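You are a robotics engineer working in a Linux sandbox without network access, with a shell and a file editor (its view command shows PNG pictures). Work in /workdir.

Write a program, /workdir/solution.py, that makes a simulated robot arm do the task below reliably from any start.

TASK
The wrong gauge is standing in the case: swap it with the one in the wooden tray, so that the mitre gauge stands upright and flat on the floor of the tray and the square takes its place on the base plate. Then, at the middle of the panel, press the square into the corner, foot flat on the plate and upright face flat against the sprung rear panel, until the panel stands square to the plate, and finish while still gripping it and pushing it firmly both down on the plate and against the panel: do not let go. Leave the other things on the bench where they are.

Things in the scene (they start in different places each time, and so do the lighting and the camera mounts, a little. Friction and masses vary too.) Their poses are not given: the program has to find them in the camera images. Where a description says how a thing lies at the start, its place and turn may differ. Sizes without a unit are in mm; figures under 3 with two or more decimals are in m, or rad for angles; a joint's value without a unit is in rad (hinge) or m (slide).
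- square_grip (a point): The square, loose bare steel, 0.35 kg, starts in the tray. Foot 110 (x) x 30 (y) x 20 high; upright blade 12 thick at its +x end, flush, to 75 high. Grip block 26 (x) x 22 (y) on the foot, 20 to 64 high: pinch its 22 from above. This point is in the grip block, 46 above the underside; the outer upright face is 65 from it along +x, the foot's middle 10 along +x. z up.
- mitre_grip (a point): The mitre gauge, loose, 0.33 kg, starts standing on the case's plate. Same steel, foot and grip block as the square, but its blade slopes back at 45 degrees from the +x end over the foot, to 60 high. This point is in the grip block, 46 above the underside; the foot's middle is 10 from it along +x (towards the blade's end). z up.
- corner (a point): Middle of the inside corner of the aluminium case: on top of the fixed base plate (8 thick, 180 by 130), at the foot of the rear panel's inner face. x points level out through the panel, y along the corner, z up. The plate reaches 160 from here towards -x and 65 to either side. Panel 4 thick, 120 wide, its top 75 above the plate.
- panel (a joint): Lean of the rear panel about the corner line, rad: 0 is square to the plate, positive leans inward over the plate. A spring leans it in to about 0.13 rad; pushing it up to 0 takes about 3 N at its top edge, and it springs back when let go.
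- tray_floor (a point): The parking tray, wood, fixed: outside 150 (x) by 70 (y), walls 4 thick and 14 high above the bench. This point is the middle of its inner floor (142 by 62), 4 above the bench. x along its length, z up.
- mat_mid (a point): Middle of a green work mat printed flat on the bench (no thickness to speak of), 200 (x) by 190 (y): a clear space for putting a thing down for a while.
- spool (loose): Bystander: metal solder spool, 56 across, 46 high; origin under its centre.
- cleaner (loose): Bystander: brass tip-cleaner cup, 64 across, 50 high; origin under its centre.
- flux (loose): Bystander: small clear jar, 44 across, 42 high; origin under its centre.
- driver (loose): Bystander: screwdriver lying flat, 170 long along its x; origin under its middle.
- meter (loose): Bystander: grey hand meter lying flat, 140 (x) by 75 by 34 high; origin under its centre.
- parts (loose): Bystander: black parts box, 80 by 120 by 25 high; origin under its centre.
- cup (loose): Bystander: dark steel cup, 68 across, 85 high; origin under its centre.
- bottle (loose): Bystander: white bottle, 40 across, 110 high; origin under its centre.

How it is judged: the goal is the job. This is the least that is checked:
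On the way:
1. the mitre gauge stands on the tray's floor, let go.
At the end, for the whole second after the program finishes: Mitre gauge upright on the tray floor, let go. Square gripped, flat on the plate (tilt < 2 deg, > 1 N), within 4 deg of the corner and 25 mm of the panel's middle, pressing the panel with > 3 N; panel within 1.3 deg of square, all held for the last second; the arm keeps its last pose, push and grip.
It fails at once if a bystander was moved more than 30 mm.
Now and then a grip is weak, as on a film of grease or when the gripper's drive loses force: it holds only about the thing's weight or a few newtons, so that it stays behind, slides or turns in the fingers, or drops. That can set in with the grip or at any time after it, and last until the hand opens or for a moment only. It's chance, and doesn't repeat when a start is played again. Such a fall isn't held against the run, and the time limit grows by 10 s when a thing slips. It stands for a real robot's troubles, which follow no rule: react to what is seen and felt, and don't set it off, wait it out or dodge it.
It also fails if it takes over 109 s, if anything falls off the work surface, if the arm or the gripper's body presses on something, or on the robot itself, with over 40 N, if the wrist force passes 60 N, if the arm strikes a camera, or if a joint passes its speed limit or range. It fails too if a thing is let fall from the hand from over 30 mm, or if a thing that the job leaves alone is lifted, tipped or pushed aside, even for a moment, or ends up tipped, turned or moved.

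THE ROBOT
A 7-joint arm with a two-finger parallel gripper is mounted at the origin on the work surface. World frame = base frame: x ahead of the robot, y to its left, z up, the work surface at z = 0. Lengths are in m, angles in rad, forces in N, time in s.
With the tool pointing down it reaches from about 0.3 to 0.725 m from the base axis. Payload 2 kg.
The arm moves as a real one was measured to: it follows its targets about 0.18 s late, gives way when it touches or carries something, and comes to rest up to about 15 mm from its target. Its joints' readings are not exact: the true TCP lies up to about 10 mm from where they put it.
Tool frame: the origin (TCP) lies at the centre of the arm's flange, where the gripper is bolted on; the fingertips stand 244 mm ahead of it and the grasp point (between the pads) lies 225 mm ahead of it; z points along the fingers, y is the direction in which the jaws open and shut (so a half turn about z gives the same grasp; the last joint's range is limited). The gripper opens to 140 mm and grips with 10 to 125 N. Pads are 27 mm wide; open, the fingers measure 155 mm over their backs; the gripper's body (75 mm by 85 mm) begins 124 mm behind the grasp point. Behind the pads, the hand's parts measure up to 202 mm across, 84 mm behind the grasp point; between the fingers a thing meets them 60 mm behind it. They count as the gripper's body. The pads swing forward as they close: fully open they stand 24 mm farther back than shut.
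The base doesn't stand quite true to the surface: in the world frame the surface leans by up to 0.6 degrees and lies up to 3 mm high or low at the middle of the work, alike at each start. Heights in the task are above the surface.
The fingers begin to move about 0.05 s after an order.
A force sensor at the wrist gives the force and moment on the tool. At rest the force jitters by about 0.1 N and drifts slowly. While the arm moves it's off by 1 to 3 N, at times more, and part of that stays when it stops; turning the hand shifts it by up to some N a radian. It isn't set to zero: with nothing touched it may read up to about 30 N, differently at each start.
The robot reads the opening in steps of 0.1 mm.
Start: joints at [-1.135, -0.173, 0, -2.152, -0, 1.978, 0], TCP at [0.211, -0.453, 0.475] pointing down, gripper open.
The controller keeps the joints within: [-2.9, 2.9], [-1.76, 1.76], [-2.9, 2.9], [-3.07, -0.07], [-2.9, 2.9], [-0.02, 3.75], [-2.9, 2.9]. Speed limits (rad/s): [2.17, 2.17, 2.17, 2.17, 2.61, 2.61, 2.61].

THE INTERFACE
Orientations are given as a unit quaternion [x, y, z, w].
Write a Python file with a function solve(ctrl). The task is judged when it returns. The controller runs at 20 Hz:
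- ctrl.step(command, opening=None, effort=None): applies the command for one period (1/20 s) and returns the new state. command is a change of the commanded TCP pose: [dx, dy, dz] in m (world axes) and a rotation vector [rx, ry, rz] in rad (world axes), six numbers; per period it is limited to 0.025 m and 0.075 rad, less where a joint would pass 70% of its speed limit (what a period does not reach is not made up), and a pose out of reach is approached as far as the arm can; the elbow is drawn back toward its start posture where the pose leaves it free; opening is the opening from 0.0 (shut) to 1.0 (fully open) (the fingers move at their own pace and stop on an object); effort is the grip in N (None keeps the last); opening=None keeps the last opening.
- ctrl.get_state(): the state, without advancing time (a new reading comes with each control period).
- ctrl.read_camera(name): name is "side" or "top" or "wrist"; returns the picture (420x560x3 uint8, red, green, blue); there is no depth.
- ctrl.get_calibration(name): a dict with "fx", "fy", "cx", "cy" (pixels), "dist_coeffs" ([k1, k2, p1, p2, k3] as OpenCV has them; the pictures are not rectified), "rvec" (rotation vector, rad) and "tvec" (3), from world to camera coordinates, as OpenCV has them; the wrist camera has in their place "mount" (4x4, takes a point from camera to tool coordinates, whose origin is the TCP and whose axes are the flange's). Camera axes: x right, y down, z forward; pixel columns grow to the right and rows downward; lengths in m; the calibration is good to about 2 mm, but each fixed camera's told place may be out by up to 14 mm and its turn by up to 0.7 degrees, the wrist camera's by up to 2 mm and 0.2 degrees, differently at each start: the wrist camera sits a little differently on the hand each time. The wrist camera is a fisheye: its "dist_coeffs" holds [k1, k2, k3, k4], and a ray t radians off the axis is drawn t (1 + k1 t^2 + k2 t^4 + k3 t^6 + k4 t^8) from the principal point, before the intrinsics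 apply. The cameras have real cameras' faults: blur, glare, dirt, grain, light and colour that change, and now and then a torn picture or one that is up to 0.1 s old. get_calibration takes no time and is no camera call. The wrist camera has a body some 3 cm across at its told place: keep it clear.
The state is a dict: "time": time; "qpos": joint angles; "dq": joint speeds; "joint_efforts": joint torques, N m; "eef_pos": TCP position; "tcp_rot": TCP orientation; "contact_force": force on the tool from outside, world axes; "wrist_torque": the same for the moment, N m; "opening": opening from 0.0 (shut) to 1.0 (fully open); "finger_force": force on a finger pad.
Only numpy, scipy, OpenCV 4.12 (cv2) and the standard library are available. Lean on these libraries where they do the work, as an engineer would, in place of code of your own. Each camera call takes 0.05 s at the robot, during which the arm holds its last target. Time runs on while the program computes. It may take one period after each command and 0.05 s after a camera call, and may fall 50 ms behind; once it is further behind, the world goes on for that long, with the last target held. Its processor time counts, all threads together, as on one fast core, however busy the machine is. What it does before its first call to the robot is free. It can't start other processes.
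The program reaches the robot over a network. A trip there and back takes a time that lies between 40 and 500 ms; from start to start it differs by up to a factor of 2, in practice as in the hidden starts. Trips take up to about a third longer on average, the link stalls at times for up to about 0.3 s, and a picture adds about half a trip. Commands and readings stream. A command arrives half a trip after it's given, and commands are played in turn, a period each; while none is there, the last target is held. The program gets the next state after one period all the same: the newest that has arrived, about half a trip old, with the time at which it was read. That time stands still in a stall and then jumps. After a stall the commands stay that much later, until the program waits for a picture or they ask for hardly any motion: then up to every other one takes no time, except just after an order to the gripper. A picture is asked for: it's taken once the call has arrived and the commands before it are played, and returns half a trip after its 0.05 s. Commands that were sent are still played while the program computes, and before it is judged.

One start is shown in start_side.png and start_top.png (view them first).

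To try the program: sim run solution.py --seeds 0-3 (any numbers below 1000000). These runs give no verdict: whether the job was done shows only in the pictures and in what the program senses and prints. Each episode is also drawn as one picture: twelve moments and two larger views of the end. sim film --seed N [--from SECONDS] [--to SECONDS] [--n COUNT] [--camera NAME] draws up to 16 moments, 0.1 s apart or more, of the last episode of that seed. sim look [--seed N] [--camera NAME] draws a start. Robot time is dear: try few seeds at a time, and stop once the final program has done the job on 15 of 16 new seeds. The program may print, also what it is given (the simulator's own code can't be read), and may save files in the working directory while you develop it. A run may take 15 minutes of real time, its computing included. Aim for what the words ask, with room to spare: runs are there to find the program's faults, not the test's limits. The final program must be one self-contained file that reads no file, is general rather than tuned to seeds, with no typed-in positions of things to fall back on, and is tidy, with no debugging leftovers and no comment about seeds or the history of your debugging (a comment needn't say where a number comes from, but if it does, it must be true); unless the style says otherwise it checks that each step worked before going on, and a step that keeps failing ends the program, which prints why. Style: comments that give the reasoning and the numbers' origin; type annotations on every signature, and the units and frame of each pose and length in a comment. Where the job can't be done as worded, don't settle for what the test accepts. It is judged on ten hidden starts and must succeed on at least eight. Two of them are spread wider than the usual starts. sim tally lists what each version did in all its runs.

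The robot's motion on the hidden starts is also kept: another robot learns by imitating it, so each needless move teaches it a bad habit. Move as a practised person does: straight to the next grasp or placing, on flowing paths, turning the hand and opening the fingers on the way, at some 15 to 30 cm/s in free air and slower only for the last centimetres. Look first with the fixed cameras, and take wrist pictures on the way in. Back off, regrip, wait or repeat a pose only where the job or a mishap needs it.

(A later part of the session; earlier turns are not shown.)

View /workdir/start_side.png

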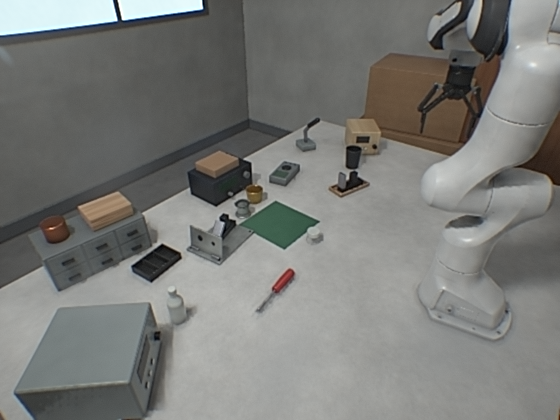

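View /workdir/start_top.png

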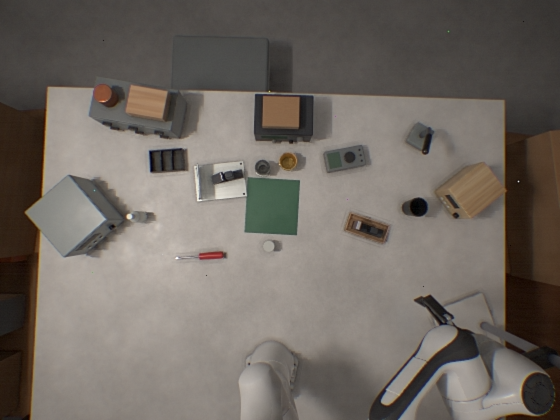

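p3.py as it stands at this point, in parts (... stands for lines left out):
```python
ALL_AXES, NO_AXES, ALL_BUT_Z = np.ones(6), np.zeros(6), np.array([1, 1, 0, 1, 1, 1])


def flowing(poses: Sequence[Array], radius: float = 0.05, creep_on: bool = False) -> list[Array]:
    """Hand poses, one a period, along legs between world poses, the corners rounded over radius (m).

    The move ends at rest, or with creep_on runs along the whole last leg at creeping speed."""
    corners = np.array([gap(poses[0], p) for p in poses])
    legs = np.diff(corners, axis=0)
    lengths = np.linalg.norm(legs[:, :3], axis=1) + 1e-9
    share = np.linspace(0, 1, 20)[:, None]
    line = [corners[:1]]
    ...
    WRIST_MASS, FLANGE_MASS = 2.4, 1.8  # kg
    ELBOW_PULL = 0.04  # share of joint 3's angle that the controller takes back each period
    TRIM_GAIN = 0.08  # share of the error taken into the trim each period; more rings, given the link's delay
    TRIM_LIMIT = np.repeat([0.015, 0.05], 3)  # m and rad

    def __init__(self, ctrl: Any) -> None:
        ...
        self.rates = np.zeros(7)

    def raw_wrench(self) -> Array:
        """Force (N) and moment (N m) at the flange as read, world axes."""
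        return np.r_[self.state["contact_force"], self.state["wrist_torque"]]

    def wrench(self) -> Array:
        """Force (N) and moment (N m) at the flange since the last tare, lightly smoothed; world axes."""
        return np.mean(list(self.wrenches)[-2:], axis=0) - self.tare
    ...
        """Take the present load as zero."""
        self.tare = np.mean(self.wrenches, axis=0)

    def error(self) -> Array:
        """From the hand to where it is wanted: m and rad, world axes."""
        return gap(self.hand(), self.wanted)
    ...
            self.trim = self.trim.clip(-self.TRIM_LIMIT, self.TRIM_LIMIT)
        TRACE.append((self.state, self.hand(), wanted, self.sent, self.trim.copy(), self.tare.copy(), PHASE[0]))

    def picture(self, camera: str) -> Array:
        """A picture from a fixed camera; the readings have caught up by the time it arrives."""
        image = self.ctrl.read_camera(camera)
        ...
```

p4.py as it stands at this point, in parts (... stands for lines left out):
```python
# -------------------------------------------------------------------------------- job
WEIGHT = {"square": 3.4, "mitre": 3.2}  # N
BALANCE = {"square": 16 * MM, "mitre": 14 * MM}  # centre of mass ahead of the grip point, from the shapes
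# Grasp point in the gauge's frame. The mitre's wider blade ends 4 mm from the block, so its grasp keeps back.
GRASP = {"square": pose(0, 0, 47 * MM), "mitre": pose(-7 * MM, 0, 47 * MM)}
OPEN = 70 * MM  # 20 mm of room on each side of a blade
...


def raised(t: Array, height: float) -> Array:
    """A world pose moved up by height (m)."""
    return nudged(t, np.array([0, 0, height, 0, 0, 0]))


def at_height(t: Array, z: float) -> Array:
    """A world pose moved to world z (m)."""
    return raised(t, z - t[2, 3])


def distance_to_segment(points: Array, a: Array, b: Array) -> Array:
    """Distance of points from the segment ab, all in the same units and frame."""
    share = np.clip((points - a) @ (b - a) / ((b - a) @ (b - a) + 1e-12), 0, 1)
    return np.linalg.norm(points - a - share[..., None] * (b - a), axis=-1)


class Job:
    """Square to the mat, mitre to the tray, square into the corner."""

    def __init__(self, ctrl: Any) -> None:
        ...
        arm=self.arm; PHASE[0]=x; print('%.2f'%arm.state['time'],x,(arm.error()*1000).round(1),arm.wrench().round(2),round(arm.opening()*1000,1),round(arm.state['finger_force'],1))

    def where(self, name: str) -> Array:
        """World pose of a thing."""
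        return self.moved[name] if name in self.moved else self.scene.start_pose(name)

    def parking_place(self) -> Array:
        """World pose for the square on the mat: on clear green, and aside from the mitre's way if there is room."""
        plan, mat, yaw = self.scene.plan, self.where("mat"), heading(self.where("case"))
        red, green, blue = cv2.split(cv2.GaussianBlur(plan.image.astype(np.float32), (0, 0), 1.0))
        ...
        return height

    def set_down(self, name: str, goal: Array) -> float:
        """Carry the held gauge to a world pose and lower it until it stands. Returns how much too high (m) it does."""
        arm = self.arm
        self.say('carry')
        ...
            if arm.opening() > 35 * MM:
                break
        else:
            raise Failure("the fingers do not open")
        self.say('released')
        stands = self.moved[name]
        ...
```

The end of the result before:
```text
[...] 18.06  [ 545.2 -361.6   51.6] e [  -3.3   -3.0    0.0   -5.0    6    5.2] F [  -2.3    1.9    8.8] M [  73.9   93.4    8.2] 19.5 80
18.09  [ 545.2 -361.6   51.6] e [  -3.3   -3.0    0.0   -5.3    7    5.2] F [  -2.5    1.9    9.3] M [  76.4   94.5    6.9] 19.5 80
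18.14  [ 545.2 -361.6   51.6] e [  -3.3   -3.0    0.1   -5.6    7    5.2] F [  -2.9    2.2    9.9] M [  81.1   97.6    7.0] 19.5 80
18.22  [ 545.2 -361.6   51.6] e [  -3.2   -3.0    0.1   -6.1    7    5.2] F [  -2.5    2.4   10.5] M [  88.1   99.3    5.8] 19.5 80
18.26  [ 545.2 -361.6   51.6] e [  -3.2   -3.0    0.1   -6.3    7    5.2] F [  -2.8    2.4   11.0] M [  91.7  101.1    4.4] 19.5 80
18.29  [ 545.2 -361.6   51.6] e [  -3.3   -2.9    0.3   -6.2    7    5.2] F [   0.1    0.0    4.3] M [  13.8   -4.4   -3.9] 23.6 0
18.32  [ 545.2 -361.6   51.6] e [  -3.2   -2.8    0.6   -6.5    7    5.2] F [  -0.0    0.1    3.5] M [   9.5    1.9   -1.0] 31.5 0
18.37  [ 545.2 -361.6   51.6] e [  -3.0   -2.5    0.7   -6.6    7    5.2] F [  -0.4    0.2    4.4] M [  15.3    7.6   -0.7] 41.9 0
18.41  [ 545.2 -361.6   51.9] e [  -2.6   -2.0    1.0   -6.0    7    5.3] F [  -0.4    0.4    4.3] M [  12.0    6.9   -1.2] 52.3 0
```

```bash
cd /workdir; cat p1.py p2.py p3.py > ex3.py; cat >> ex3.py <<'E'
def solve(ctrl):
    np.set_printoptions(suppress=True,precision=3,linewidth=200)
    arm=Arm(ctrl); t=pose(.53,0,.019,1.57)
    for w in flowing([arm.wanted,nudged(t,np.r_[0,0,.15,0,0,0]),nudged(t,np.r_[0,0,.015,0,0,0])]): arm.step(w,0,40)
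    for i in range(14): arm.step(arm.wanted)
    arm.set_tare()
    for w in flowing([arm.wanted,nudged(t,np.r_[0,0,.014,0,0,0]),t],creep_on=True): arm.step(w,trimmed=NO_AXES)
    for f in ((0,0),(0,7),(0,-7),(7,0),(-7,0)):
        for i in range(16):
            arm.load+=.3*(np.r_[f,18,np.cross([0,0,-.019],np.r_[f,18])]-arm.load); arm.step(t,trimmed=NO_AXES)
        w=np.mean(arm.wrenches,0)-arm.tare; H=arm.hand(); r=-.244*H[:3,2]; print(w,w[3:]-np.cross(r,w[:3]),H[:3,2])
E
sim run ex3.py --seeds 10
```

```text
seed 10: ran (10.56 s)
  peaks (forces smoothed over 0.04 s; joint_speed as a share of its limit): {'wrist_N': 25.53, 'joint_speed': 0.33}
  printed:
    [-2.629  0.355 15.176 -0.023  0.899 -0.024] [-0.09   0.276 -0.021] [-0.005  0.005  1.   ]
    [-2.492  6.21  23.065  1.96   0.791 -0.032] [ 0.478  0.206 -0.035] [-0.004  0.006  1.   ]
    [-1.636 -4.048 22.701 -1.559  0.514 -0.003] [-0.537  0.136  0.003] [-0.004  0.006  1.   ]
    [ 1.905 -0.604 24.804 -0.388 -0.75   0.   ] [-0.193 -0.271 -0.003] [-0.002  0.008  1.   ]
    [-4.759  0.591 21.734  0.05   1.572 -0.007] [-0.05   0.437  0.002] [-0.005  0.008  1.   ]
seed 10 drawn, picture: /workdir/pics/film_39_10.png
1 run
```

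```bash
cd /workdir; python - <<'E'
s=open('p3.py').read()
s=s.replace('''def flowing(poses''','''def wrist_angle(hand: Array) -> float:
    """About where the last joint stands (rad) when the upright hand has this world pose."""
    return float((np.arctan2(hand[1, 3], hand[0, 3]) - heading(hand)) % (2 * np.pi) - np.pi)


def flowing(poses''')
s=s.replace('''    legs = np.diff(corners, axis=0)
''','''    for corner, p in zip(corners, poses):
        # Turn the long way round where the short way leads through the last joint's stop.
        swing = np.arctan2(p[1, 3], p[0, 3]) - np.arctan2(poses[0][1, 3], poses[0][0, 3])
        if abs(swing - wrist_angle(p) + wrist_angle(poses[0]) - corner[5]) > np.pi:
            corner[3:] *= 1 - 2 * np.pi / np.linalg.norm(corner[3:])
    legs = np.diff(corners, axis=0)
''')
a=s.index("    def wrench(self)");b=s.index("    def error(self)")
s=s[:a]+'''    def wrench(self, point: Array) -> Array:
        """Force (N) and moment (N m) about a world point (m), beyond the tare, lightly smoothed; world axes."""
        force, moment = np.split(np.mean(list(self.wrenches)[-2:], axis=0) - self.tare, 2)
        return np.r_[force, moment + np.cross(apply(self.hand(), self.SENSOR) - point, force)]

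'''+s[b:]
s=s.replace('''"""Force (N) and moment (N m) at the flange as read, world axes."""''','''"""Force (N) and moment (N m) at the sensor as read, world axes."""''')
s=s.replace('''    TRIM_LIMIT = np''','''    SENSOR = np.array([0, 0, 0.332])  # m, hand frame: test pushes put the moments' origin 107 mm behind the flange
    TRIM_LIMIT = np''')
s=s.replace('''    def picture(self''','''    def brake(self) -> None:
        """Come smoothly to rest from whatever move is under way."""
        motion = gap(self.recent[-2], self.wanted)
        periods = int(np.linalg.norm(motion[:3]) / PERIOD ** 2 / (2 * ACCELERATION)) + 1
        for share in np.linspace(1, 0, periods + 1)[1:]:
            self.step(nudged(self.wanted, share * motion), trimmed=NO_AXES)

    def yield_to_contact(self) -> None:
        """Stop pushing on: take the hand's present place as the wanted one."""
        wanted = self.wanted.copy()
        wanted[:3, 3] = self.hand()[:3, 3]
        self.restart(wanted)

    def picture(self''')
open('p3.py','w').write(s)
E
cat > p4.py <<'E'


# -------------------------------------------------------------------------------- job
WEIGHT = {"square": 3.4, "mitre": 3.2}  # N
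BALANCE = {"square": 16 * MM, "mitre": 14 * MM}  # centre of mass ahead of the grip point, from the shapes
# Grasp point in the gauge's frame. The mitre's wider blade ends close to the block, so its grasp keeps back.
GRASP = {"square": pose(0, 0, 47 * MM), "mitre": pose(-7 * MM, 0, 47 * MM)}
FOOT_MIDDLE, TOE = pose(10 * MM), pose(65 * MM)  # in the gauge's frame, on its underside
HALF_TURN = pose(yaw=np.pi)
OPEN = 62 * MM  # 16 mm of room on each side of a blade
GRIP = 80.0  # N
PINCHED = (17 * MM, 23 * MM)  # opening as read on the 22 mm block; at this grip it reads about 19.5 mm
HOVER = 60 * MM  # above the grasp: the fingertips are then 13 mm over the square's blade
TRAVEL = 0.14  # m, world z of the empty hand's grasp point: the tips clear the panel by 38 mm
BUMP = 13.0  # N: well over a gauge's weight and the sensor's error in motion
STANDOFF = 25 * MM  # from the toe to the corner when the square is set down; the panel overhangs 10 mm of it
PUSH, PRESS = 10.0, 12.0  # N on the panel and down on the plate: firm, and over the sensor's error by far
SPRING = 3.0  # N at the panel's top edge
TRIES = 6  # mishaps after which the job is given up


class Mishap(Exception):
    """A step with a gauge went wrong in a way that another try may mend."""

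    def __init__(self, gauge: str, what: str) -> None:
        super().__init__(f"{gauge}: {what}")
        self.gauge = gauge


def raised(t: Array, height: float) -> Array:
    """A world pose moved up by height (m)."""
    return nudged(t, np.array([0, 0, height, 0, 0, 0]))


def at_height(t: Array, z: float) -> Array:
    """A world pose moved to world z (m)."""
    return raised(t, z - t[2, 3])


def distance_to_segment(points: Array, a: Array, b: Array) -> Array:
    """Distance of points from the segment ab, all in the same units and frame."""
    share = np.clip((points - a) @ (b - a) / ((b - a) @ (b - a) + 1e-12), 0, 1)
    return np.linalg.norm(points - a - share[..., None] * (b - a), axis=-1)


def spine(gauge: Array) -> Array:
    """World x and y (m) of five points along the foot of a gauge with this world pose."""
    return apply(gauge, np.linspace((-0.045, 0, 0), (0.065, 0, 0), 5))[:, :2]


class Job:
    """Square to the mat, mitre to the tray, square into the corner."""

    def __init__(self, ctrl: Any) -> None:
        self.scene = Scene({name: ctrl.get_calibration(name) for name in Scene.CAMERAS})
        self.arm = Arm(ctrl)
        self.moved: dict[str, Array] = {}  # last known world poses of gauges that have left their first place
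        self.unseen: set[str] = set()  # gauges that were let go and not yet looked at
        self.parked = False  # whether the square is out of the mitre's way
        self.holding: str | None = None
        self.held = np.eye(4)  # the gripped gauge in the hand frame
        self.headroom = 0.0  # m, added to the carrying height after a bump

    def say(self, x):
        arm=self.arm; PHASE[0]=x
        if VERBOSE: print('%.2f'%arm.state['time'],x,(arm.error()*1000).round(1),round(arm.opening()*1000,1),round(arm.state['finger_force'],1))

    # ---- knowing
    def where(self, name: str) -> Array:
        """World pose of a thing."""
        return self.moved[name] if name in self.moved else self.scene.start_pose(name)

    def standing(self, t: Array) -> Array:
        """The world pose of a gauge that stands flat on whatever lies under the world pose t."""
        middle = (t @ FOOT_MIDDLE)[:3, 3]
        height = 0.0
        for name in ("case", "tray"):
            base = MODELS[name].corners[:8, :2]
            place = apply(inv(self.where(name)), middle)[:2]
            if (base.min(axis=0) < place).all() and (place < base.max(axis=0)).all():
                height = HEIGHT[name]
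        return self.scene.on_bench(*t[:2, 3], heading(t), height)

    def mitre_in_tray(self) -> bool:
        """Whether the mitre is upright with all of its foot 3 mm inside the walls, and so flat on the floor."""
        mitre = inv(self.where("tray")) @ self.where("mitre")
        foot = apply(mitre, MODELS["mitre"].corners[:8])
        return bool(mitre[2, 2] > 0.99 and abs(mitre[2, 3]) < 6 * MM and (np.abs(foot[:, :2]) < (0.068, 0.028)).all())

    def around(self, name: str) -> list[Placed]:
        """What may hide a gauge from a camera."""
        other = "mitre" if name == "square" else "square"
        hand = (hand_model(self.arm.opening()), self.arm.hand() @ inv(HAND))
        return [hand, (MODELS["case"], self.where("case")), (MODELS[other], self.where(other))]

    def parking_place(self) -> Array:
        """World pose for the square on the mat: on clear green, and aside from the mitre's way if there is room."""
        plan, mat, yaw = self.scene.plan, self.where("mat"), heading(self.where("case"))
        red, green, blue = cv2.split(cv2.GaussianBlur(plan.image.astype(np.float32), (0, 0), 1.0))
        greenness = (green - (red + blue) / 2) / (green + 25)
        inside = (np.abs((plan.places - mat[:2, 3]) @ mat[:2, :2]) < (0.1, 0.095)).all(axis=2)
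        clear = inside & (greenness > 0.3 * np.median(greenness[inside]))
        room = cv2.distanceTransform(clear.astype(np.uint8), cv2.DIST_L2, 5) * plan.CELL
        cells = np.round(0.045 * np.array([np.cos(yaw), np.sin(yaw)]) / plan.CELL).astype(int)
        ends = np.minimum(*(np.roll(room, sign * cells, axis=(1, 0)) for sign in (1, -1)))
        aside = distance_to_segment(plan.places, self.where("mitre")[:2, 3], self.where("tray")[:2, 3])
        # The open fingers need 60 mm about the middle and the foot 30 mm about its ends; the rest is a bonus.
        merit = (np.minimum(room - 0.06, ends - 0.03).clip(max=0) + 0.1 * aside.clip(max=0.08)
                 - 0.02 * np.linalg.norm(plan.places - mat[:2, 3], axis=2))
        x, y = plan.places[inside][np.argmax(merit[inside])]
        return self.scene.on_bench(x, y, yaw, 0.0) @ inv(FOOT_MIDDLE)

    def glance(self) -> None:
        """One side picture: tie the hand to the camera here, and see that what was let go stands as it was left."""
        arm, scene = self.arm, self.scene
        maps = edge_maps(arm.picture("side"))
        if scene.sight_hand("side", maps, arm.state["qpos"], arm.opening(), 0.02):
            scene.reconcile()
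            arm.set_joint_zeros(scene.values[Scene.JOINTS])
        if VERBOSE or DBG[-1][2]<.7: print('   hand', round(DBG[-1][2],2))
        view = View(scene.camera("side"), maps)
        for name in sorted(self.unseen):
            others = self.around(name)
            if Outline(view, MODELS[name], self.where(name), others).length > 60:  # pixels; less proves nothing
                self.unseen.remove(name)
                at, score = fit([view], MODELS[name], self.where(name), level_span(10 * MM, 0.1), others)
                print('   seen',name,round(score,2),(gap(np.eye(4),inv(self.where(name))@at)*1000).round(1)[[0,1,5]])
                if score < SEEN:
                    raise Mishap(name, "does not stand where it was left")
                if np.linalg.norm(gap(self.where(name), at)[:3]) > 7 * MM:  # else the hand knows better
                    self.moved[name] = at

    # ---- moving
    def follow(self, name: str, way: Sequence[Array], opening: float | None = None) -> None:
        """Move the empty hand through world poses, with this opening (m), on an errand for a gauge."""
        arm = self.arm
        free = arm.raw_wrench()[:3]
        for wanted in flowing([arm.wanted, *way]):
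            arm.step(wanted, opening)
            if np.linalg.norm(arm.raw_wrench()[:3] - free) > 1.5 * BUMP:  # free may include some contact
                arm.yield_to_contact()
                raise Mishap(name, "the hand bumped into something")

    def pick(self, name: str, goal: Array) -> None:
        """Go to a gauge and grip it, the way round that also suits its goal (a world pose)."""
        arm = self.arm
        self.say('approach')

        def awkwardness(turn: Array) -> float:
            angles = np.array([wrist_angle(t @ GRASP[name] @ turn) for t in (self.where(name), goal)])
            beyond = (np.abs(angles) - 2.75).clip(min=0).sum()  # the joint's range is 2.9 rad
            return np.abs(np.diff(angles, prepend=wrist_angle(arm.wanted))).sum() + 100 * beyond

        turn = min((np.eye(4), HALF_TURN), key=awkwardness)

        def grasp() -> Array:
            """World pose of the hand, upright even if the gauge lies aslant."""
            place = self.where(name) @ GRASP[name] @ turn
            return at_height(self.scene.on_bench(*place[:2, 3], heading(place), 0.0), place[2, 3])

        way = [at_height(grasp(), TRAVEL), raised(grasp(), HOVER)]
        if np.linalg.norm(gap(arm.wanted, grasp())[[0, 1, 5]] * (1, 1, 0.06)) < 0.025 and arm.wanted[2, 3] < TRAVEL:
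            way = way[1:]  # already over it
        elif arm.wanted[2, 3] < TRAVEL:
            way.insert(0, at_height(arm.wanted, TRAVEL))
        self.follow(name, way, OPEN)
        self.say('hover')
        self.glance()
        self.follow(name, [raised(grasp(), HOVER / 2), grasp()])
        self.say('close')
        for _ in range(26):
            arm.step(arm.wanted, 0.0, GRIP, NO_AXES)
            if arm.state["finger_force"] > 0.8 * GRIP:
                break
        else:
            raise Mishap(name, f"the grip does not build up ({arm.state['finger_force']:.0f} N)")
        arm.step(arm.wanted, trimmed=NO_AXES)
        self.say('closed')
        if not PINCHED[0] < arm.opening() < PINCHED[1] or arm.error()[2] < -8 * MM:
            raise Mishap(name, f"the fingers did not get its block (opening {arm.opening() / MM:.0f} mm)")
        # The pads centre the gauge and square it to themselves; they leave its pitch and its place along them.
        self.held = turn @ twist(gap(np.eye(4), inv(arm.hand() @ turn) @ self.where(name)) * (1, 0, 1, 0, 1, 0))
        self.holding = name

    def check_grip(self, name: str) -> None:
        """Follow the held gauge, and raise a Mishap if it has left the fingers."""
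        if self.arm.opening() < PINCHED[0] - 3 * MM:
            self.holding = None
            raise Mishap(name, "slipped out of the fingers")
        self.moved[name] = self.arm.hand() @ self.held

    def carry_height(self, name: str, start: Array, goal: Array) -> float:
        """World z (m) for a gauge's underside between two world poses: no higher than needed, so a fall does less harm."""
        if np.abs(spine(start) - spine(goal)).max() < 0.03:
            return max(start[2, 3], goal[2, 3]) + 0.016 + self.headroom  # a mere correction: over a tray wall at most
        height = 0.072  # over the 50 mm cleaner and the other low things that may stand near the way
        panel = apply(self.where("case"), np.linspace((0, -0.06, 0), (0, 0.06, 0), 7))[:, :2]
        other = spine(self.where("mitre" if name == "square" else "square"))
        for points, berth, clear in ((panel, 0.02, 0.114), (other, 0.05, 0.104)):  # their tops are 83 and 75 mm high
            if min(distance_to_segment(points, a, b).min() for a, b in zip(spine(start)[:4], spine(goal)[:4])) < berth:
                height = max(height, clear)
        return height + self.headroom

    def set_down(self, name: str, goal: Array) -> None:
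        """Carry the held gauge to a world pose and lower it until it stands."""
        arm = self.arm
        self.say('carry')
        start, target = arm.wanted, goal @ inv(self.held)
        z = self.carry_height(name, start @ self.held, goal) - self.held[2, 3]
        top = at_height(start, z)
        case = self.where("case")
        toe = apply(inv(case), (start @ self.held @ TOE)[:3, 3])
        if -0.04 < toe[0] < 0.005 and abs(toe[1]) < 0.07:
            top[:3, 3] -= (toe[0] + 0.03) * case[:3, 0] * (toe[0] > -0.03)  # out from under the leaning panel
        way = [start, top, at_height(target, z), raised(target, 0.01), raised(target, -0.03)]
        weight, balance = np.array([0, 0, -WEIGHT[name]]), apply(self.held, np.array([BALANCE[name], 0, 0]))
        heights: deque[tuple[float, float]] = deque(maxlen=4)  # s and m
        free = [arm.raw_wrench()]  # readings with the gauge in the air
        for wanted in flowing(way, creep_on=True):
            arm.load += 0.4 * (np.r_[weight, np.cross(wanted[:3, :3] @ balance, weight)] - arm.load)
            lowering = (np.linalg.norm(wanted[:2, 3] - target[:2, 3]) < 3 * MM
                        and wanted[2, 3] < min(arm.wanted[2, 3], target[2, 3] + 0.045))
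            time = arm.state["time"]
            arm.step(wanted, trimmed=ALL_BUT_Z if lowering else ALL_AXES)
            if CHAOS: CHAOS(self,name,wanted,start,target)
            self.check_grip(name)
            if arm.state["time"] == time:
                continue
            bumped = np.linalg.norm(arm.raw_wrench()[:3] - np.median(free[-30:], axis=0)[:3]) > BUMP
            heights.append((arm.state["time"], arm.hand()[2, 3]))
            sinking = (heights[0][1] - heights[-1][1]) / (heights[-1][0] - heights[0][0] + 1e-9)
            # The force reading wanders in motion; a hand that stays behind its order is the surer sign.
            stalled = abs(sinking) < 0.25 * CREEP and arm.error()[2] < -10 * MM
            if lowering: PHASE[0]='lower'
            if (bumped or stalled) and lowering and arm.hand()[2, 3] < target[2, 3] + 0.04:
                break
            if bumped:
                arm.yield_to_contact()
                self.headroom = 0.03
                raise Mishap(name, "bumped into something on the way")
            if not lowering or sinking > 0.7 * CREEP:
                free.append(arm.wrenches[0])
        else:
            raise Mishap(name, "met nothing to stand on")
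        arm.tare = np.median(free[-5:], axis=0)
        self.say('touch'); print('   touch',name,'%.1f'%arm.state['time'],'z',round(z,3),(gap(target,arm.hand())*1000).round(1))
        arm.restart(at_height(arm.wanted, arm.hand()[2, 3]))
        early = arm.hand()[2, 3] - target[2, 3]
        if abs(early) > 5 * MM:
            self.release(name)
            raise Mishap(name, f"touched down {early / MM:+.0f} mm off, so it has slid in the fingers or stands on something")

    def release(self, name: str) -> None:
        """Open the fingers about a gauge that rests on something."""
        arm = self.arm
        arm.load = np.zeros(6)
        for _ in range(26):
            arm.step(arm.wanted, OPEN, trimmed=NO_AXES)
            if arm.opening() > 32 * MM:
                break
        else:
            raise Failure("the fingers do not open")
        self.say('released')
        self.holding, self.headroom = None, 0.0
        self.moved[name] = self.standing(self.where(name))
        self.unseen.add(name)

    def bring(self, name: str, goal: Array) -> None:
        """Stand a gauge at a world pose, still gripped."""
        if self.holding != name:
            self.pick(name, goal)
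        self.set_down(name, goal)

    def press(self) -> None:
        """Slide the standing square into the corner, then lean on it until it sits firm and flat.

        The panel comes first, while the foot bears lightly: pressed down, it would stick short of the corner."""
        arm, case = self.arm, self.where("case")
        out, along, up = case[:3, :3].T
        start, carried = arm.wanted, arm.load.copy()
        way = -apply(inv(case), (start @ self.held @ TOE)[:3, 3])[0]

        def reaction(push: float, bear: float, pitch: float) -> Array:
            """World wrench at the grasp point, from the panel and the plate (N) and a moment along the corner (N m)."""
            spring = min(push, SPRING)
            forces = np.array([-spring * out, (spring - push) * out, bear * up])
            places = apply(self.held, np.array([(0.065, 0, 0.075), (0.065, 0, 0), (0.01, 0, 0)])) @ start[:3, :3].T
            return np.r_[forces.sum(axis=0), np.cross(places, forces).sum(axis=0) + pitch * along]

        self.say('slide')
        bear = PRESS + WEIGHT["square"]
        extra, steady = np.zeros(3), 0  # what feedback adds to the push, the bearing and the moment
        for t in np.arange(0, 6, PERIOD):
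            slid = (1 - np.cos(np.pi * min(t / 0.9, 1))) / 2
            plan = np.array([np.interp(t, (0.4, 0.8, 1.2), (0, SPRING, PUSH)), np.interp(t, (1.45, 1.95), (1.0, bear)), 0])
            arm.load = carried + reaction(*(plan + extra))
            time = arm.state["time"]
            # Once the foot bears, the plate sets the hand's tilt and the panel its heading.
            arm.step(nudged(start, np.r_[out * way * slid, 0, 0, 0]), trimmed=np.repeat([0, t < 1.7], 3))
            if CHAOS: CHAOS(self,'press',t,None,None)
            self.check_grip("square")
            square = self.where("square")
            wrench = arm.wrench((square @ FOOT_MIDDLE)[:3, 3])
            # Less the spring's share, the moment tells where along the foot the plate bears: zero at its middle.
            felt = np.array([-wrench[:3] @ out, wrench[:3] @ up, wrench[3:] @ along + SPRING * 0.075])
            toe = apply(inv(case), (square @ TOE)[:3, 3])
            sunk = (start[:3, 3] - arm.hand()[:3, 3]) @ up
            tilt = gap(start, arm.hand())[3:]
            if (VERBOSE and round(t*20)%4==3) or steady==7: print('    %.1f'%t, felt.round(2), extra.round(2), (gap(np.eye(4), inv(case) @ square @ TOE) * 1000).round(1), round(sunk*1000,1), round(wrench[:3]@along,1))
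            if toe[0] > 10 * MM or sunk > 5 * MM or np.linalg.norm(tilt) > 0.08:
                trouble = "gives way in the fingers"
                break
            if t < 2.3 or arm.state["time"] == time:  # the readings show the full load only by then
                continue
            short = np.array([PUSH, bear, 0]) - felt
            # A moment within 0.3 N m means the middle 40 mm of the foot: leave that alone.
            short[2] -= np.clip(short[2], -0.3, 0.3)
            extra = (extra + (0.08, 0.08, 0.16) * short).clip(-np.array([5, 6, 3]), (7, 8, 3))
            good = (np.abs(short) < (2.5, 3.5, 0.15)).all() and toe[0] > -10 * MM and arm.state["finger_force"] > GRIP / 2
            steady = steady + 1 if good else 0
            if steady >= 8:
                print(f"done: the square presses the panel with {felt[0]:.0f} N and the plate with {felt[1]:.0f} N")
                return
        else:
            trouble = "does not settle firm and flat in the corner"
        # Ease off and draw back before letting go, or the panel would fling the square back.
        arm.load = carried
        arm.yield_to_contact()
        for wanted in flowing([arm.wanted, nudged(start, np.r_[out * (way + toe[0].clip(min=0) - 0.02), 0, 0, 0])]):
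            arm.step(wanted, trimmed=NO_AXES)
        self.moved["square"] = case @ pose(-0.02) @ inv(TOE)
        self.release("square")
        raise Mishap("square", trouble)

    # ---- mending
    def find_again(self, name: str) -> None:
        """Find a gauge that is not where it should be, starting from its last known place."""
        arm, scene, model = self.arm, self.scene, MODELS[name]
        self.say('find')
        last = self.where(name)
        arm.brake()
        arm.load = np.zeros(6)
        self.unseen.discard(name)
        if arm.wanted[2, 3] < 0.1:
            self.follow(name, [at_height(arm.wanted, 0.115)], OPEN)
        # Mostly it stands about where it left the hand, and the side camera shows that at once.
        view, others = View(scene.camera("side"), edge_maps(arm.picture("side"))), self.around(name)
        at, score = fit([view], model, self.standing(last), level_span(0.025, 0.25), others)
        print('   quick',round(score,2),round(Outline(view, model, at, others).length),(gap(self.standing(last),at)*1000).round(1))
        if score > 0.7 and Outline(view, model, at, others).length > 100 and abs(gap(at, self.standing(at))[2]) < 2 * MM:
            self.moved[name] = at
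            return
        # Draw in towards the base: from there the arm hides the bench from neither camera.
        clear = at_height(arm.wanted, 0.18)
        clear[:2, 3] *= 0.33 / np.linalg.norm(clear[:2, 3])
        self.follow(name, [at_height(arm.wanted, max(TRAVEL, arm.wanted[2, 3])), clear], OPEN)
        for _ in range(2):
            images = {camera: arm.picture(camera) for camera in Scene.CAMERAS}
            at, score = self.search(name, images, last)
            print('   search',round(score,2),(gap(self.standing(last),at)*1000).round(1),at[2].round(2))
            if score > SEEN:
                self.moved[name] = at
                if at[2, 2] < 0.8:
                    raise Failure(f"the {name} has fallen over")
                return
        raise Failure(f"the {name} is nowhere to be seen")

    def search(self, name: str, images: dict[str, Array], last: Array) -> tuple[Array, float]:
        """World pose and score of a gauge that stands or lies somewhere near the world pose last."""
        scene, others = self.scene, self.around(name)
        maps = {camera: edge_maps(image) for camera, image in images.items()}
        plan = PlanView(images["top"], scene.camera("top"))
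        plan.open &= np.linalg.norm(plan.places - last[:2, 3], axis=2) < 0.22
        plan.rule_out(others[-1][1] @ FOOT_MIDDLE, 0.028)
        places = [pose(x, y, 0, yaw) for x, y, yaw in plan.peaks(plan.rectangles((0.11, 0.026), DARK), 4)]
        attitudes = [np.eye(4)] + [twist(np.array([0, side * 0.01, 0.015, side * np.pi / 2, 0, 0])) for side in (1, -1)]
        guesses = [self.standing(place @ turn @ inv(FOOT_MIDDLE)) @ attitude
                   for place in places for turn in (np.eye(4), HALF_TURN) for attitude in attitudes]
        flat = scene.best_of(name, maps, guesses + [self.standing(last)], level_span(0.022, 0.15), others)
        # It may have come to rest on an edge of the tray or the plate.
        aslant = scene.best_of(name, maps, [flat[0]], np.array([4 * MM, 4 * MM, 6 * MM, 0.15, 0.15, 0.05]), others)
        return aslant if aslant[1] > flat[1] + 0.08 else flat

    def run(self) -> None:
        """Do the job, taking up again after each mishap from how things then stand."""
        arm, scene = self.arm, self.scene
        scene.survey({name: arm.picture(name) for name in Scene.CAMERAS}, arm.state["qpos"], arm.opening())
        arm.set_joint_zeros(scene.values[Scene.JOINTS])
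        park = self.parking_place()
        lost = None
        for _ in range(TRIES):
            try:
                if lost:
                    self.find_again(lost)
                    if lost == "square":
                        self.parked = all(distance_to_segment(spine(self.where("square")), *spine(t)[[0, -1]]).min() > 0.08
                                          for t in (self.where("tray") @ inv(FOOT_MIDDLE), self.where("mitre")))
                if self.holding == "mitre" or not self.mitre_in_tray():
                    if not self.parked:
                        self.bring("square", park)
                        self.release("square")
                        self.parked = True
                    tray = self.where("tray")
                    turn = np.eye(4) if tray[:3, 0] @ self.where("mitre")[:3, 0] > 0 else HALF_TURN
                    self.bring("mitre", tray @ turn @ inv(FOOT_MIDDLE))
                    self.release("mitre")
                self.bring("square", self.where("case") @ pose(-STANDOFF) @ inv(TOE))
                self.press()
                return
            except Mishap as mishap:
                print(f"at {arm.state['time']:.1f} s, {mishap}")
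                lost = None if self.holding else mishap.gauge
        raise Failure(f"{TRIES} tries have gone wrong")

VERBOSE=False;CHAOS=None
def solve(ctrl: Any) -> None:
    np.set_printoptions(suppress=True,linewidth=200)
    job=Job(ctrl)
    try:
        job.run()
    except Failure as why:
        print("stopped:", why)
    finally:
        import pickle,time
        job.scene.sightings=[]
        pickle.dump((TRACE,PICS,dict(cal={n:ctrl.get_calibration(n) for n in ('top','side','wrist')},values=job.scene.values,names=job.scene.names,moved=job.moved)),open('data/run_%d.pkl'%time.time_ns(),'wb'))
E
cat p1.py p2.py p3.py p4.py > dev.py; sim run dev.py --seeds 0-3; ls data/run_*
```

```text
seed 0: ran (27.98 s, 1.09 s of it while the program computed)
  peaks (forces smoothed over 0.04 s; joint_speed as a share of its limit): {'wrist_N': 19.15, 'joint_speed': 0.49}
  printed:
       touch square 8.2 z 0.118 [ 0.3 -1.1  0.5 -4.4 -0.9  0.2]
       seen square 0.86 [  0.2   2.6 -17.5]
       touch mitre 15.3 z 0.117 [ 2.   0.8  0.   0.3 -3.5 -4.2]
       seen mitre 0.89 [ 1.1 -0.1 13.6]
       touch square 22.0 z 0.118 [ 1.1 -2.5 -0.2 -5.9 -3.3 -6.3]
        4.2 [ 9.68 14.61 -0.38] [-3.03 -3.17  1.06] [-0.5  0.4 -0.3  7.1 -3.  -3.7] 0.3 2.1
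    done: the square presses the panel with 10 N and the plate with 15 N
seed 1: ran (33.38 s, 1.07 s of it while the program computed)
  peaks (forces smoothed over 0.04 s; joint_speed as a share of its limit): {'wrist_N': 17.6, 'joint_speed': 0.38}
  printed:
       hand 0.69
       touch square 10.8 z 0.117 [ 1.4  1.   0.2 -0.5 -1.4  0.6]
       seen square 0.89 [3.2 0.7 7.4]
       touch mitre 20.3 z 0.158 [-1.1 -3.  -0.6 -4.4 -4.5 -5.1]
       seen mitre 0.96 [-0.8  3.8 -8.8]
       touch square 28.6 z 0.16 [ 1.4  1.9 -0.   5.2 -5.7  3.5]
        3.2 [10.79 16.67 -0.3 ] [-3.33  0.89  0.36] [-2.7 -0.6 -0.7 -2.3 -4.3  2.7] 0.8 -1.6
    done: the square presses the panel with 11 N and the plate with 17 N
seed 2: ran (43.12 s, 1.12 s of it while the program computed)
  peaks (forces smoothed over 0.04 s; joint_speed as a share of its limit): {'wrist_N': 19.25, 'joint_speed': 0.41}
  printed:
       touch square 8.4 z 0.118 [-0.1 -1.9  0.3 -3.4 -1.7  1.1]
       seen square 0.59 [  0.3   3.3 168.2]
       touch mitre 17.5 z 0.15 [ 1.6  2.4  0.1  6.1 -2.   1.7]
       seen mitre 0.87 [-0.1  0.7  7.4]
       touch square 25.2 z 0.118 [ 0.3 -0.8 -0.3  0.1 -1.1 -1. ]
    at 32.3 s, square: does not settle firm and flat in the corner
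       quick 0.87 156 [  1.9   1.8   0.   -0.    0.  -23.3]
       touch square 37.4 z 0.071 [ 1.6 -0.9 -0.1  1.3 -3.2 -5. ]
        4.2 [10.29 15.51 -0.39] [-2.69  1.68  1.  ] [-0.1  1.9 -0.   5.3 -0.   5.3] -0.0 1.1
    done: the square presses the panel with 10 N and the plate with 16 N
seed 3: ran (34.74 s, 0.78 s of it while the program computed)
  peaks (forces smoothed over 0.04 s; joint_speed as a share of its limit): {'wrist_N': 17.11, 'joint_speed': 0.36}
  printed:
       touch square 10.7 z 0.117 [ 1.5  0.9  1.6 -2.7 -2.7 -1.5]
       seen square 0.71 [ 1.7 -0.8  1.1]
       touch mitre 21.4 z 0.16 [ 0.6  3.  -1.9  0.2 -4.5 -8.1]
       seen mitre 0.76 [ -3.1   2.1 -70.6]
       touch square 30.4 z 0.161 [ 1.6  1.7  1.4  4.3 -4.3  5. ]
        2.7 [11.64 15.54 -0.26] [-0.97  0.56  0.01] [-4.1 -1.6  0.6 -4.  -1.1 -3.8] 0.8 0.5
    done: the square presses the panel with 12 N and the plate with 16 N
seed 0 drawn, picture: /workdir/pics/film_43_0.png
seed 1 drawn, picture: /workdir/pics/film_43_1.png
seed 2 drawn, picture: /workdir/pics/film_43_2.png
seed 3 drawn, picture: /workdir/pics/film_43_3.png
4 run
data/run_1799223490096806424.pkl
data/run_1799223491184214355.pkl
data/run_1799223492146008558.pkl
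data/run_1799223502687753726.pkl
```

View /workdir/pics/film_43_2.png

```bash
cd /workdir; cat > pr.py <<'E'
import pickle,sys,numpy as np
exec(open('p1.py').read()+open('p2.py').read())
np.set_printoptions(suppress=True,linewidth=220,formatter={'float':lambda x:'%6.2f'%x})
T,P,C=pickle.load(open(sys.argv[1],'rb'))
sc=Scene({n:C['cal'][n] for n in ('top','side')}); sc.values=C['values'];sc.names=C['names']; case=sc.start_pose('case'); R=case[:3,:3]
k=[i for i,x in enumerate(T) if x[-1]=='slide'][0]
h0=T[k][1]
for s,h,w,sent,trim,tare,ph in T[k-12:k+125:3]:
    W=np.r_[s['contact_force'],s['wrist_torque']]-tare; M=W[3:]+np.cross(h[:3,:3]@[-.01,0,.379],W[:3]); g=gap(h0,h)
    print('%.2f'%s['time'],ph[:5].ljust(5),g[:3]@R*1e3,g[3:]@R*1e3,'F',W[:3]@R,'M',M@R,'Mraw',W[3:]@R)
E
python pr.py data/run_1799223502687753726.pkl; python pr.py data/run_1799223490096806424.pkl
```

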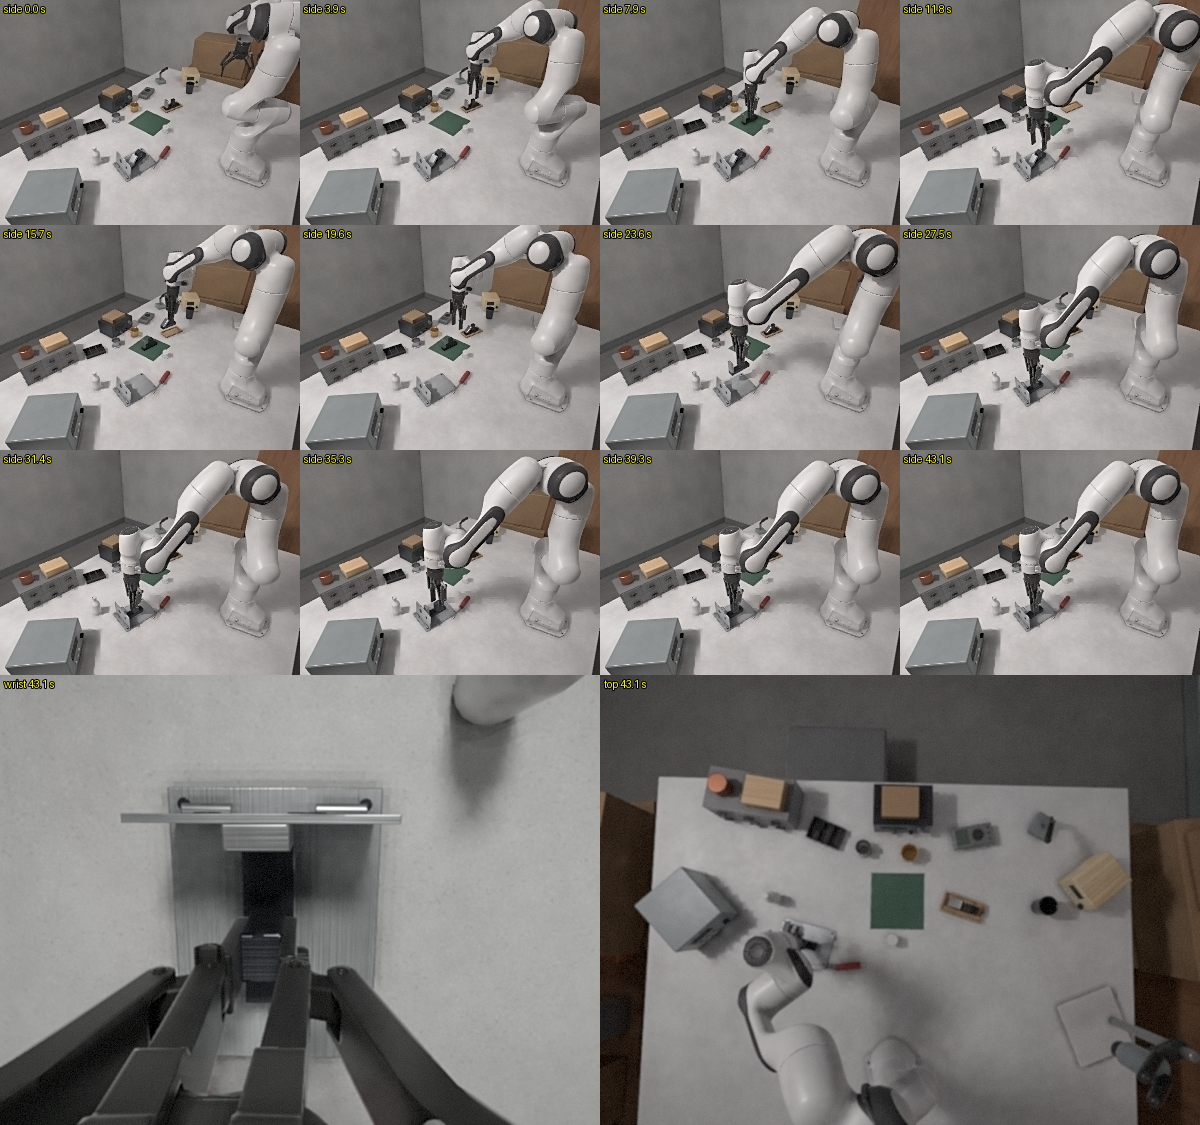

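```text
24.65 lower [ -2.08  -0.04   6.96] [ -0.48   2.61  -1.87] F [ -0.26  -0.31   1.12] M [  0.09  -0.18   0.01] Mraw [ -0.03  -0.09   0.00]
24.82 lower [ -0.85  -0.02   3.88] [ -0.12   0.51  -1.13] F [  0.27   0.31   0.91] M [ -0.15   0.02   0.00] Mraw [ -0.03  -0.09   0.00]
24.96 lower [  0.04   0.12   0.96] [  0.63  -0.78  -0.59] F [  0.44  -0.12   0.85] M [  0.02   0.09   0.00] Mraw [ -0.03  -0.08   0.00]
25.06 lower [  0.07  -0.01   0.10] [  0.53  -0.71  -0.44] F [ -3.23   1.98   8.42] M [ -0.23  -0.45   0.06] Mraw [  0.52   0.68   0.08]
25.27 slide [  0.00   0.00   0.00] [  0.00   0.00   0.00] F [ -3.82   2.46  10.23] M [ -0.02  -0.41   0.08] Mraw [  0.91   0.93   0.11]
25.40 slide [ -0.04  -0.02  -0.04] [ -0.30   0.34   0.19] F [ -4.22   2.97  11.58] M [ -0.07  -0.46   0.08] Mraw [  1.05   1.02   0.11]
25.57 slide [  0.10  -0.02   0.19] [ -1.03   0.47   0.69] F [ -2.30   1.30   5.54] M [ -0.01  -0.38   0.05] Mraw [  0.48   0.43   0.06]
25.72 slide [  0.58   0.09   0.61] [ -0.79   1.36   1.48] F [ -0.73  -0.31   0.50] M [  0.06  -0.18   0.00] Mraw [ -0.05   0.09   0.00]
25.87 slide [  3.98   0.72   0.81] [  2.68   4.30   0.72] F [ -0.42  -0.54   0.35] M [  0.17  -0.05  -0.00] Mraw [ -0.03   0.11  -0.01]
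26.02 slide [ 10.71   1.26   0.87] [  5.10   4.72   0.77] F [ -0.49  -0.00   0.58] M [ -0.02  -0.09  -0.00] Mraw [ -0.02   0.09  -0.00]
26.18 slide [ 19.39   1.55   0.74] [  4.98   1.19   1.50] F [ -1.16   0.10   0.16] M [ -0.11  -0.20  -0.01] Mraw [ -0.07   0.24  -0.00]
26.32 slide [ 25.31   1.54   0.91] [  4.99  -0.56   1.47] F [ -2.20   0.49   0.92] M [ -0.19  -0.17   0.01] Mraw [ -0.00   0.66   0.02]
26.37 slide [ 26.16   1.54   0.94] [  5.01  -0.64   1.42] F [ -2.56   0.16   0.42] M [ -0.04  -0.23   0.02] Mraw [  0.03   0.73   0.03]
26.61 slide [ 28.32   1.39   1.17] [  3.22  -2.34   3.24] F [ -5.70  -0.18   0.40] M [  0.13  -0.36   0.02] Mraw [  0.06   1.79   0.02]
26.77 slide [ 28.46   1.34   1.17] [  2.56  -2.34   3.66] F [ -8.78   0.38   2.76] M [  0.09  -0.57   0.01] Mraw [  0.24   2.73   0.02]
26.92 slide [ 28.52   1.30   1.15] [  2.00  -2.14   3.94] F [ -9.97   0.91   4.12] M [ -0.01  -0.65   0.01] Mraw [  0.34   3.08   0.03]
27.07 slide [ 28.51   1.27   1.11] [  1.41  -1.70   4.27] F [-10.01   1.06   4.44] M [ -0.03  -0.66   0.00] Mraw [  0.37   3.08   0.02]
27.23 slide [ 28.46   1.28   1.06] [  0.85  -1.11   4.66] F [ -9.65   0.38   4.36] M [  0.15  -0.67  -0.00] Mraw [  0.29   2.94  -0.00]
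27.34 slide [ 28.33   1.36   0.77] [  0.79  -0.35   4.95] F [ -8.86   0.34   5.26] M [ -0.07  -0.63  -0.03] Mraw [  0.06   2.67  -0.03]
27.50 slide [ 28.07   1.41   0.22] [  0.87   0.74   5.03] F [-10.06   1.03  10.96] M [  0.04  -0.89   0.00] Mraw [  0.43   2.80   0.01]
27.68 slide [ 27.94   1.43   0.06] [  0.47   1.44   5.31] F [-10.69   1.34  14.20] M [  0.09  -1.05  -0.01] Mraw [  0.60   2.85   0.00]
27.82 slide [ 27.91   1.43   0.04] [  0.08   1.84   5.58] F [-10.76   1.60  15.13] M [  0.10  -1.01  -0.02] Mraw [  0.70   2.91  -0.01]
27.98 slide [ 27.89   1.40   0.02] [ -0.37   2.20   5.80] F [-11.00   2.01  16.34] M [  0.08  -1.04  -0.03] Mraw [  0.83   2.96  -0.02]
28.12 slide [ 27.88   1.40  -0.00] [ -0.72   2.52   6.08] F [-11.22   2.42  16.88] M [  0.04  -1.10  -0.03] Mraw [  0.94   2.99  -0.02]
28.27 slide [ 27.86   1.43  -0.04] [ -0.84   2.73   5.94] F [-11.42   2.85  17.93] M [ -0.03  -1.05  -0.03] Mraw [  1.04   3.09  -0.01]
28.36 slide [ 27.84   1.42  -0.06] [ -0.78   2.73   5.47] F [-11.78   3.01  18.53] M [ -0.03  -1.11  -0.00] Mraw [  1.10   3.17   0.02]
28.57 slide [ 27.87   1.43  -0.03] [ -0.71   2.60   4.58] F [-11.88   2.94  18.10] M [ -0.01  -1.15   0.05] Mraw [  1.09   3.17   0.07]
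28.71 slide [ 27.87   1.43  -0.02] [ -0.55   2.49   3.82] F [-11.88   2.74  17.42] M [  0.04  -1.20   0.08] Mraw [  1.07   3.12   0.10]
28.86 slide [ 27.89   1.45   0.00] [ -0.46   2.38   3.19] F [-11.46   2.67  16.64] M [  0.07  -1.08   0.11] Mraw [  1.07   3.09   0.13]
29.02 slide [ 27.94   1.42   0.04] [ -0.42   2.12   2.39] F [-11.53   3.13  15.85] M [ -0.04  -1.05   0.15] Mraw [  1.14   3.16   0.17]
29.16 slide [ 27.96   1.40   0.08] [ -0.32   1.91   1.68] F [-11.63   3.02  15.42] M [  0.07  -1.04   0.20] Mraw [  1.20   3.21   0.22]
29.32 slide [ 28.02   1.37   0.12] [ -0.24   1.65   0.94] F [-11.95   3.50  15.08] M [ -0.05  -1.10   0.23] Mraw [  1.27   3.28   0.26]
29.45 slide [ 28.03   1.38   0.12] [ -0.14   1.53   0.41] F [-11.82   3.63  15.04] M [ -0.05  -1.00   0.26] Mraw [  1.31   3.32   0.30]
29.62 slide [ 28.03   1.35   0.15] [ -0.01   1.34  -0.38] F [-12.28   4.02  14.91] M [ -0.12  -1.12   0.31] Mraw [  1.39   3.37   0.34]
29.77 slide [ 28.05   1.36   0.15] [  0.14   1.20  -0.98] F [-12.06   4.43  14.84] M [ -0.23  -1.03   0.34] Mraw [  1.44   3.39   0.38]
29.93 slide [ 28.02   1.38   0.13] [  0.20   1.23  -1.37] F [-11.83   4.30  15.22] M [ -0.16  -1.05   0.36] Mraw [  1.47   3.28   0.40]
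30.07 slide [ 27.97   1.39   0.10] [  0.12   1.38  -1.42] F [-11.39   4.22  14.97] M [ -0.10  -1.08   0.37] Mraw [  1.49   3.08   0.41]
30.21 slide [ 27.94   1.39   0.09] [  0.05   1.50  -1.50] F [-11.11   4.32  15.09] M [ -0.13  -1.00   0.37] Mraw [  1.50   3.05   0.41]
30.38 slide [ 27.97   1.37   0.11] [ -0.05   1.50  -1.62] F [-11.03   4.39  15.19] M [ -0.14  -0.98   0.37] Mraw [  1.51   3.05   0.41]
30.52 slide [ 27.95   1.38   0.10] [ -0.10   1.56  -1.72] F [-11.14   4.59  15.09] M [ -0.22  -1.03   0.37] Mraw [  1.52   3.03   0.41]
30.63 slide [ 27.96   1.39   0.10] [ -0.14   1.59  -1.77] F [-11.17   4.64  15.24] M [ -0.24  -1.04   0.37] Mraw [  1.51   3.03   0.41]
30.63 slide [ 27.96   1.39   0.10] [ -0.14   1.59  -1.77] F [-11.17   4.64  15.24] M [ -0.24  -1.04   0.37] Mraw [  1.51   3.03   0.41]
30.96 slide [ 27.94   1.40   0.09] [ -0.26   1.74  -1.90] F [-11.19   4.40  15.43] M [ -0.13  -1.06   0.38] Mraw [  1.53   3.02   0.42]
31.12 slide [ 27.95   1.39   0.09] [ -0.31   1.75  -1.94] F [-11.15   4.14  15.40] M [ -0.03  -1.05   0.38] Mraw [  1.53   3.02   0.42]
31.27 slide [ 27.93   1.39   0.08] [ -0.34   1.82  -2.00] F [-11.23   4.05  15.43] M [  0.01  -1.08   0.38] Mraw [  1.54   3.02   0.41]
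31.43 slide [ 27.93   1.39   0.08] [ -0.39   1.86  -2.04] F [-10.96   4.30  15.43] M [ -0.08  -0.98   0.39] Mraw [  1.54   3.02   0.42]
21.49 lower [ -1.01   1.50   8.08] [  3.05  -0.15  -0.61] F [  0.00  -0.34  -0.54] M [  0.07  -0.12   0.01] Mraw [ -0.06  -0.12   0.01]
21.66 lower [ -0.66   0.64   5.16] [  1.61  -0.88  -0.87] F [  0.26  -0.51  -0.64] M [  0.13  -0.02   0.01] Mraw [ -0.07  -0.11   0.00]
21.82 lower [ -0.05   0.27   1.79] [  0.86  -1.08  -0.23] F [  0.33  -1.07  -0.26] M [  0.34   0.01   0.02] Mraw [ -0.07  -0.11   0.01]
21.93 lower [ -0.00   0.02   0.05] [  0.56  -0.83  -0.39] F [ -0.40   0.29   4.60] M [  0.38  -0.37   0.15] Mraw [  0.48  -0.27   0.15]
22.10 slide [  0.00   0.00   0.00] [  0.00   0.00   0.00] F [ -2.24   2.18   7.28] M [ -0.06  -0.48   0.10] Mraw [  0.75   0.30   0.11]
22.15 slide [  0.02   0.01  -0.01] [ -0.19   0.28   0.21] F [ -2.39   2.38   7.59] M [ -0.11  -0.46   0.09] Mraw [  0.77   0.37   0.11]
22.41 slide [ -0.02  -0.01  -0.03] [ -0.53   0.85   0.85] F [ -2.37   2.10   7.79] M [  0.04  -0.54   0.09] Mraw [  0.82   0.29   0.11]
22.54 slide [  0.39   0.07   0.35] [ -1.02   0.59   1.10] F [ -1.81  -0.05   3.02] M [  0.07  -0.28   0.02] Mraw [  0.05   0.37   0.01]
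22.72 slide [  1.82   0.63   0.59] [  1.73   2.32   2.09] F [ -1.20  -0.28   0.97] M [  0.06  -0.29  -0.01] Mraw [ -0.05   0.16  -0.02]
22.85 slide [  5.93   1.08   0.76] [  3.77   4.61   8.80] F [ -0.46  -0.33   0.60] M [  0.10  -0.06  -0.00] Mraw [ -0.02   0.11  -0.01]
22.98 slide [ 11.85   1.12   0.80] [  4.17   4.95  16.07] F [ -0.87   0.67   0.15] M [ -0.27  -0.26  -0.01] Mraw [ -0.02   0.07  -0.00]
23.14 slide [ 20.14   0.91   0.69] [  2.91   3.16  20.86] F [ -1.16   0.13   0.78] M [ -0.08  -0.09  -0.01] Mraw [ -0.03   0.34  -0.01]
23.30 slide [ 25.14   1.03   0.75] [  4.49   0.06  20.22] F [ -2.68  -0.15   0.72] M [  0.02  -0.22  -0.02] Mraw [ -0.04   0.79  -0.03]
23.46 slide [ 27.03   1.48   0.64] [  7.88  -5.44  13.85] F [ -6.47   0.19   1.67] M [ -0.08  -0.37  -0.02] Mraw [ -0.00   2.06  -0.01]
23.60 slide [ 27.21   1.64   0.62] [  9.26  -7.27  10.82] F [ -8.58  -0.24   1.68] M [ -0.02  -0.36   0.11] Mraw [ -0.11   2.87   0.12]
23.75 slide [ 27.34   1.73   0.64] [ 10.38  -8.84   8.14] F [-10.39   0.52   1.85] M [ -0.20  -0.45   0.16] Mraw [  0.00   3.46   0.18]
23.90 slide [ 27.33   1.74   0.62] [ 11.10  -9.83   6.13] F [-10.39   0.64   1.58] M [ -0.05  -0.37   0.20] Mraw [  0.19   3.54   0.23]
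24.05 slide [ 27.31   1.78   0.55] [ 11.13  -9.61   5.68] F [-10.58   0.73   2.46] M [ -0.04  -0.40   0.21] Mraw [  0.24   3.58   0.24]
24.06 slide [ 27.28   1.76   0.55] [ 11.10  -9.58   5.59] F [-10.73   0.72   2.51] M [ -0.06  -0.47   0.20] Mraw [  0.22   3.56   0.23]
24.33 slide [ 26.89   2.03  -0.09] [ 11.68  -8.25   4.60] F [-11.16   0.47  10.61] M [  0.08  -0.77   0.26] Mraw [  0.28   3.32   0.29]
24.50 slide [ 26.81   2.11  -0.21] [ 11.61  -7.72   4.38] F [-11.32   0.70  13.74] M [  0.03  -0.81   0.27] Mraw [  0.33   3.30   0.31]
24.65 slide [ 26.79   2.12  -0.23] [ 11.48  -7.45   4.14] F [-11.39   1.19  15.01] M [ -0.05  -0.77   0.29] Mraw [  0.44   3.36   0.33]
24.80 slide [ 26.79   2.13  -0.25] [ 11.35  -7.18   3.93] F [-11.18   1.35  15.98] M [ -0.01  -0.63   0.30] Mraw [  0.54   3.41   0.35]
24.94 slide [ 26.76   2.11  -0.28] [ 11.25  -6.95   3.58] F [-11.58   1.53  16.61] M [  0.03  -0.76   0.33] Mraw [  0.64   3.42   0.38]
25.12 slide [ 26.76   2.13  -0.30] [ 11.26  -6.91   3.39] F [-11.97   1.96  17.84] M [ -0.04  -0.89   0.34] Mraw [  0.75   3.43   0.39]
25.27 slide [ 26.71   2.11  -0.32] [ 11.37  -7.00   3.28] F [-11.70   2.12  18.26] M [ -0.02  -0.81   0.35] Mraw [  0.82   3.40   0.40]
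25.41 slide [ 26.71   2.13  -0.34] [ 11.50  -7.10   3.22] F [-11.27   2.49  18.76] M [ -0.11  -0.67   0.35] Mraw [  0.88   3.37   0.40]
25.54 slide [ 26.71   2.12  -0.33] [ 11.56  -7.20   3.18] F [-11.17   2.39  18.56] M [ -0.07  -0.71   0.36] Mraw [  0.88   3.29   0.41]
25.70 slide [ 26.69   2.11  -0.30] [ 11.73  -7.50   2.90] F [-10.91   2.38  17.82] M [ -0.10  -0.74   0.37] Mraw [  0.84   3.17   0.42]
25.78 slide [ 26.69   2.09  -0.30] [ 11.82  -7.67   2.77] F [-10.38   2.21  17.39] M [ -0.06  -0.59   0.36] Mraw [  0.83   3.12   0.42]
26.01 slide [ 26.67   2.07  -0.26] [ 11.97  -7.95   2.57] F [-10.19   2.13  15.94] M [ -0.09  -0.68   0.38] Mraw [  0.76   2.98   0.43]
26.16 slide [ 26.66   2.06  -0.24] [ 12.07  -8.14   2.41] F [ -9.95   2.05  15.03] M [ -0.10  -0.67   0.39] Mraw [  0.72   2.91   0.44]
26.30 slide [ 26.67   2.04  -0.23] [ 12.17  -8.34   2.31] F [ -9.57   1.96  14.39] M [ -0.09  -0.59   0.39] Mraw [  0.68   2.86   0.44]
```

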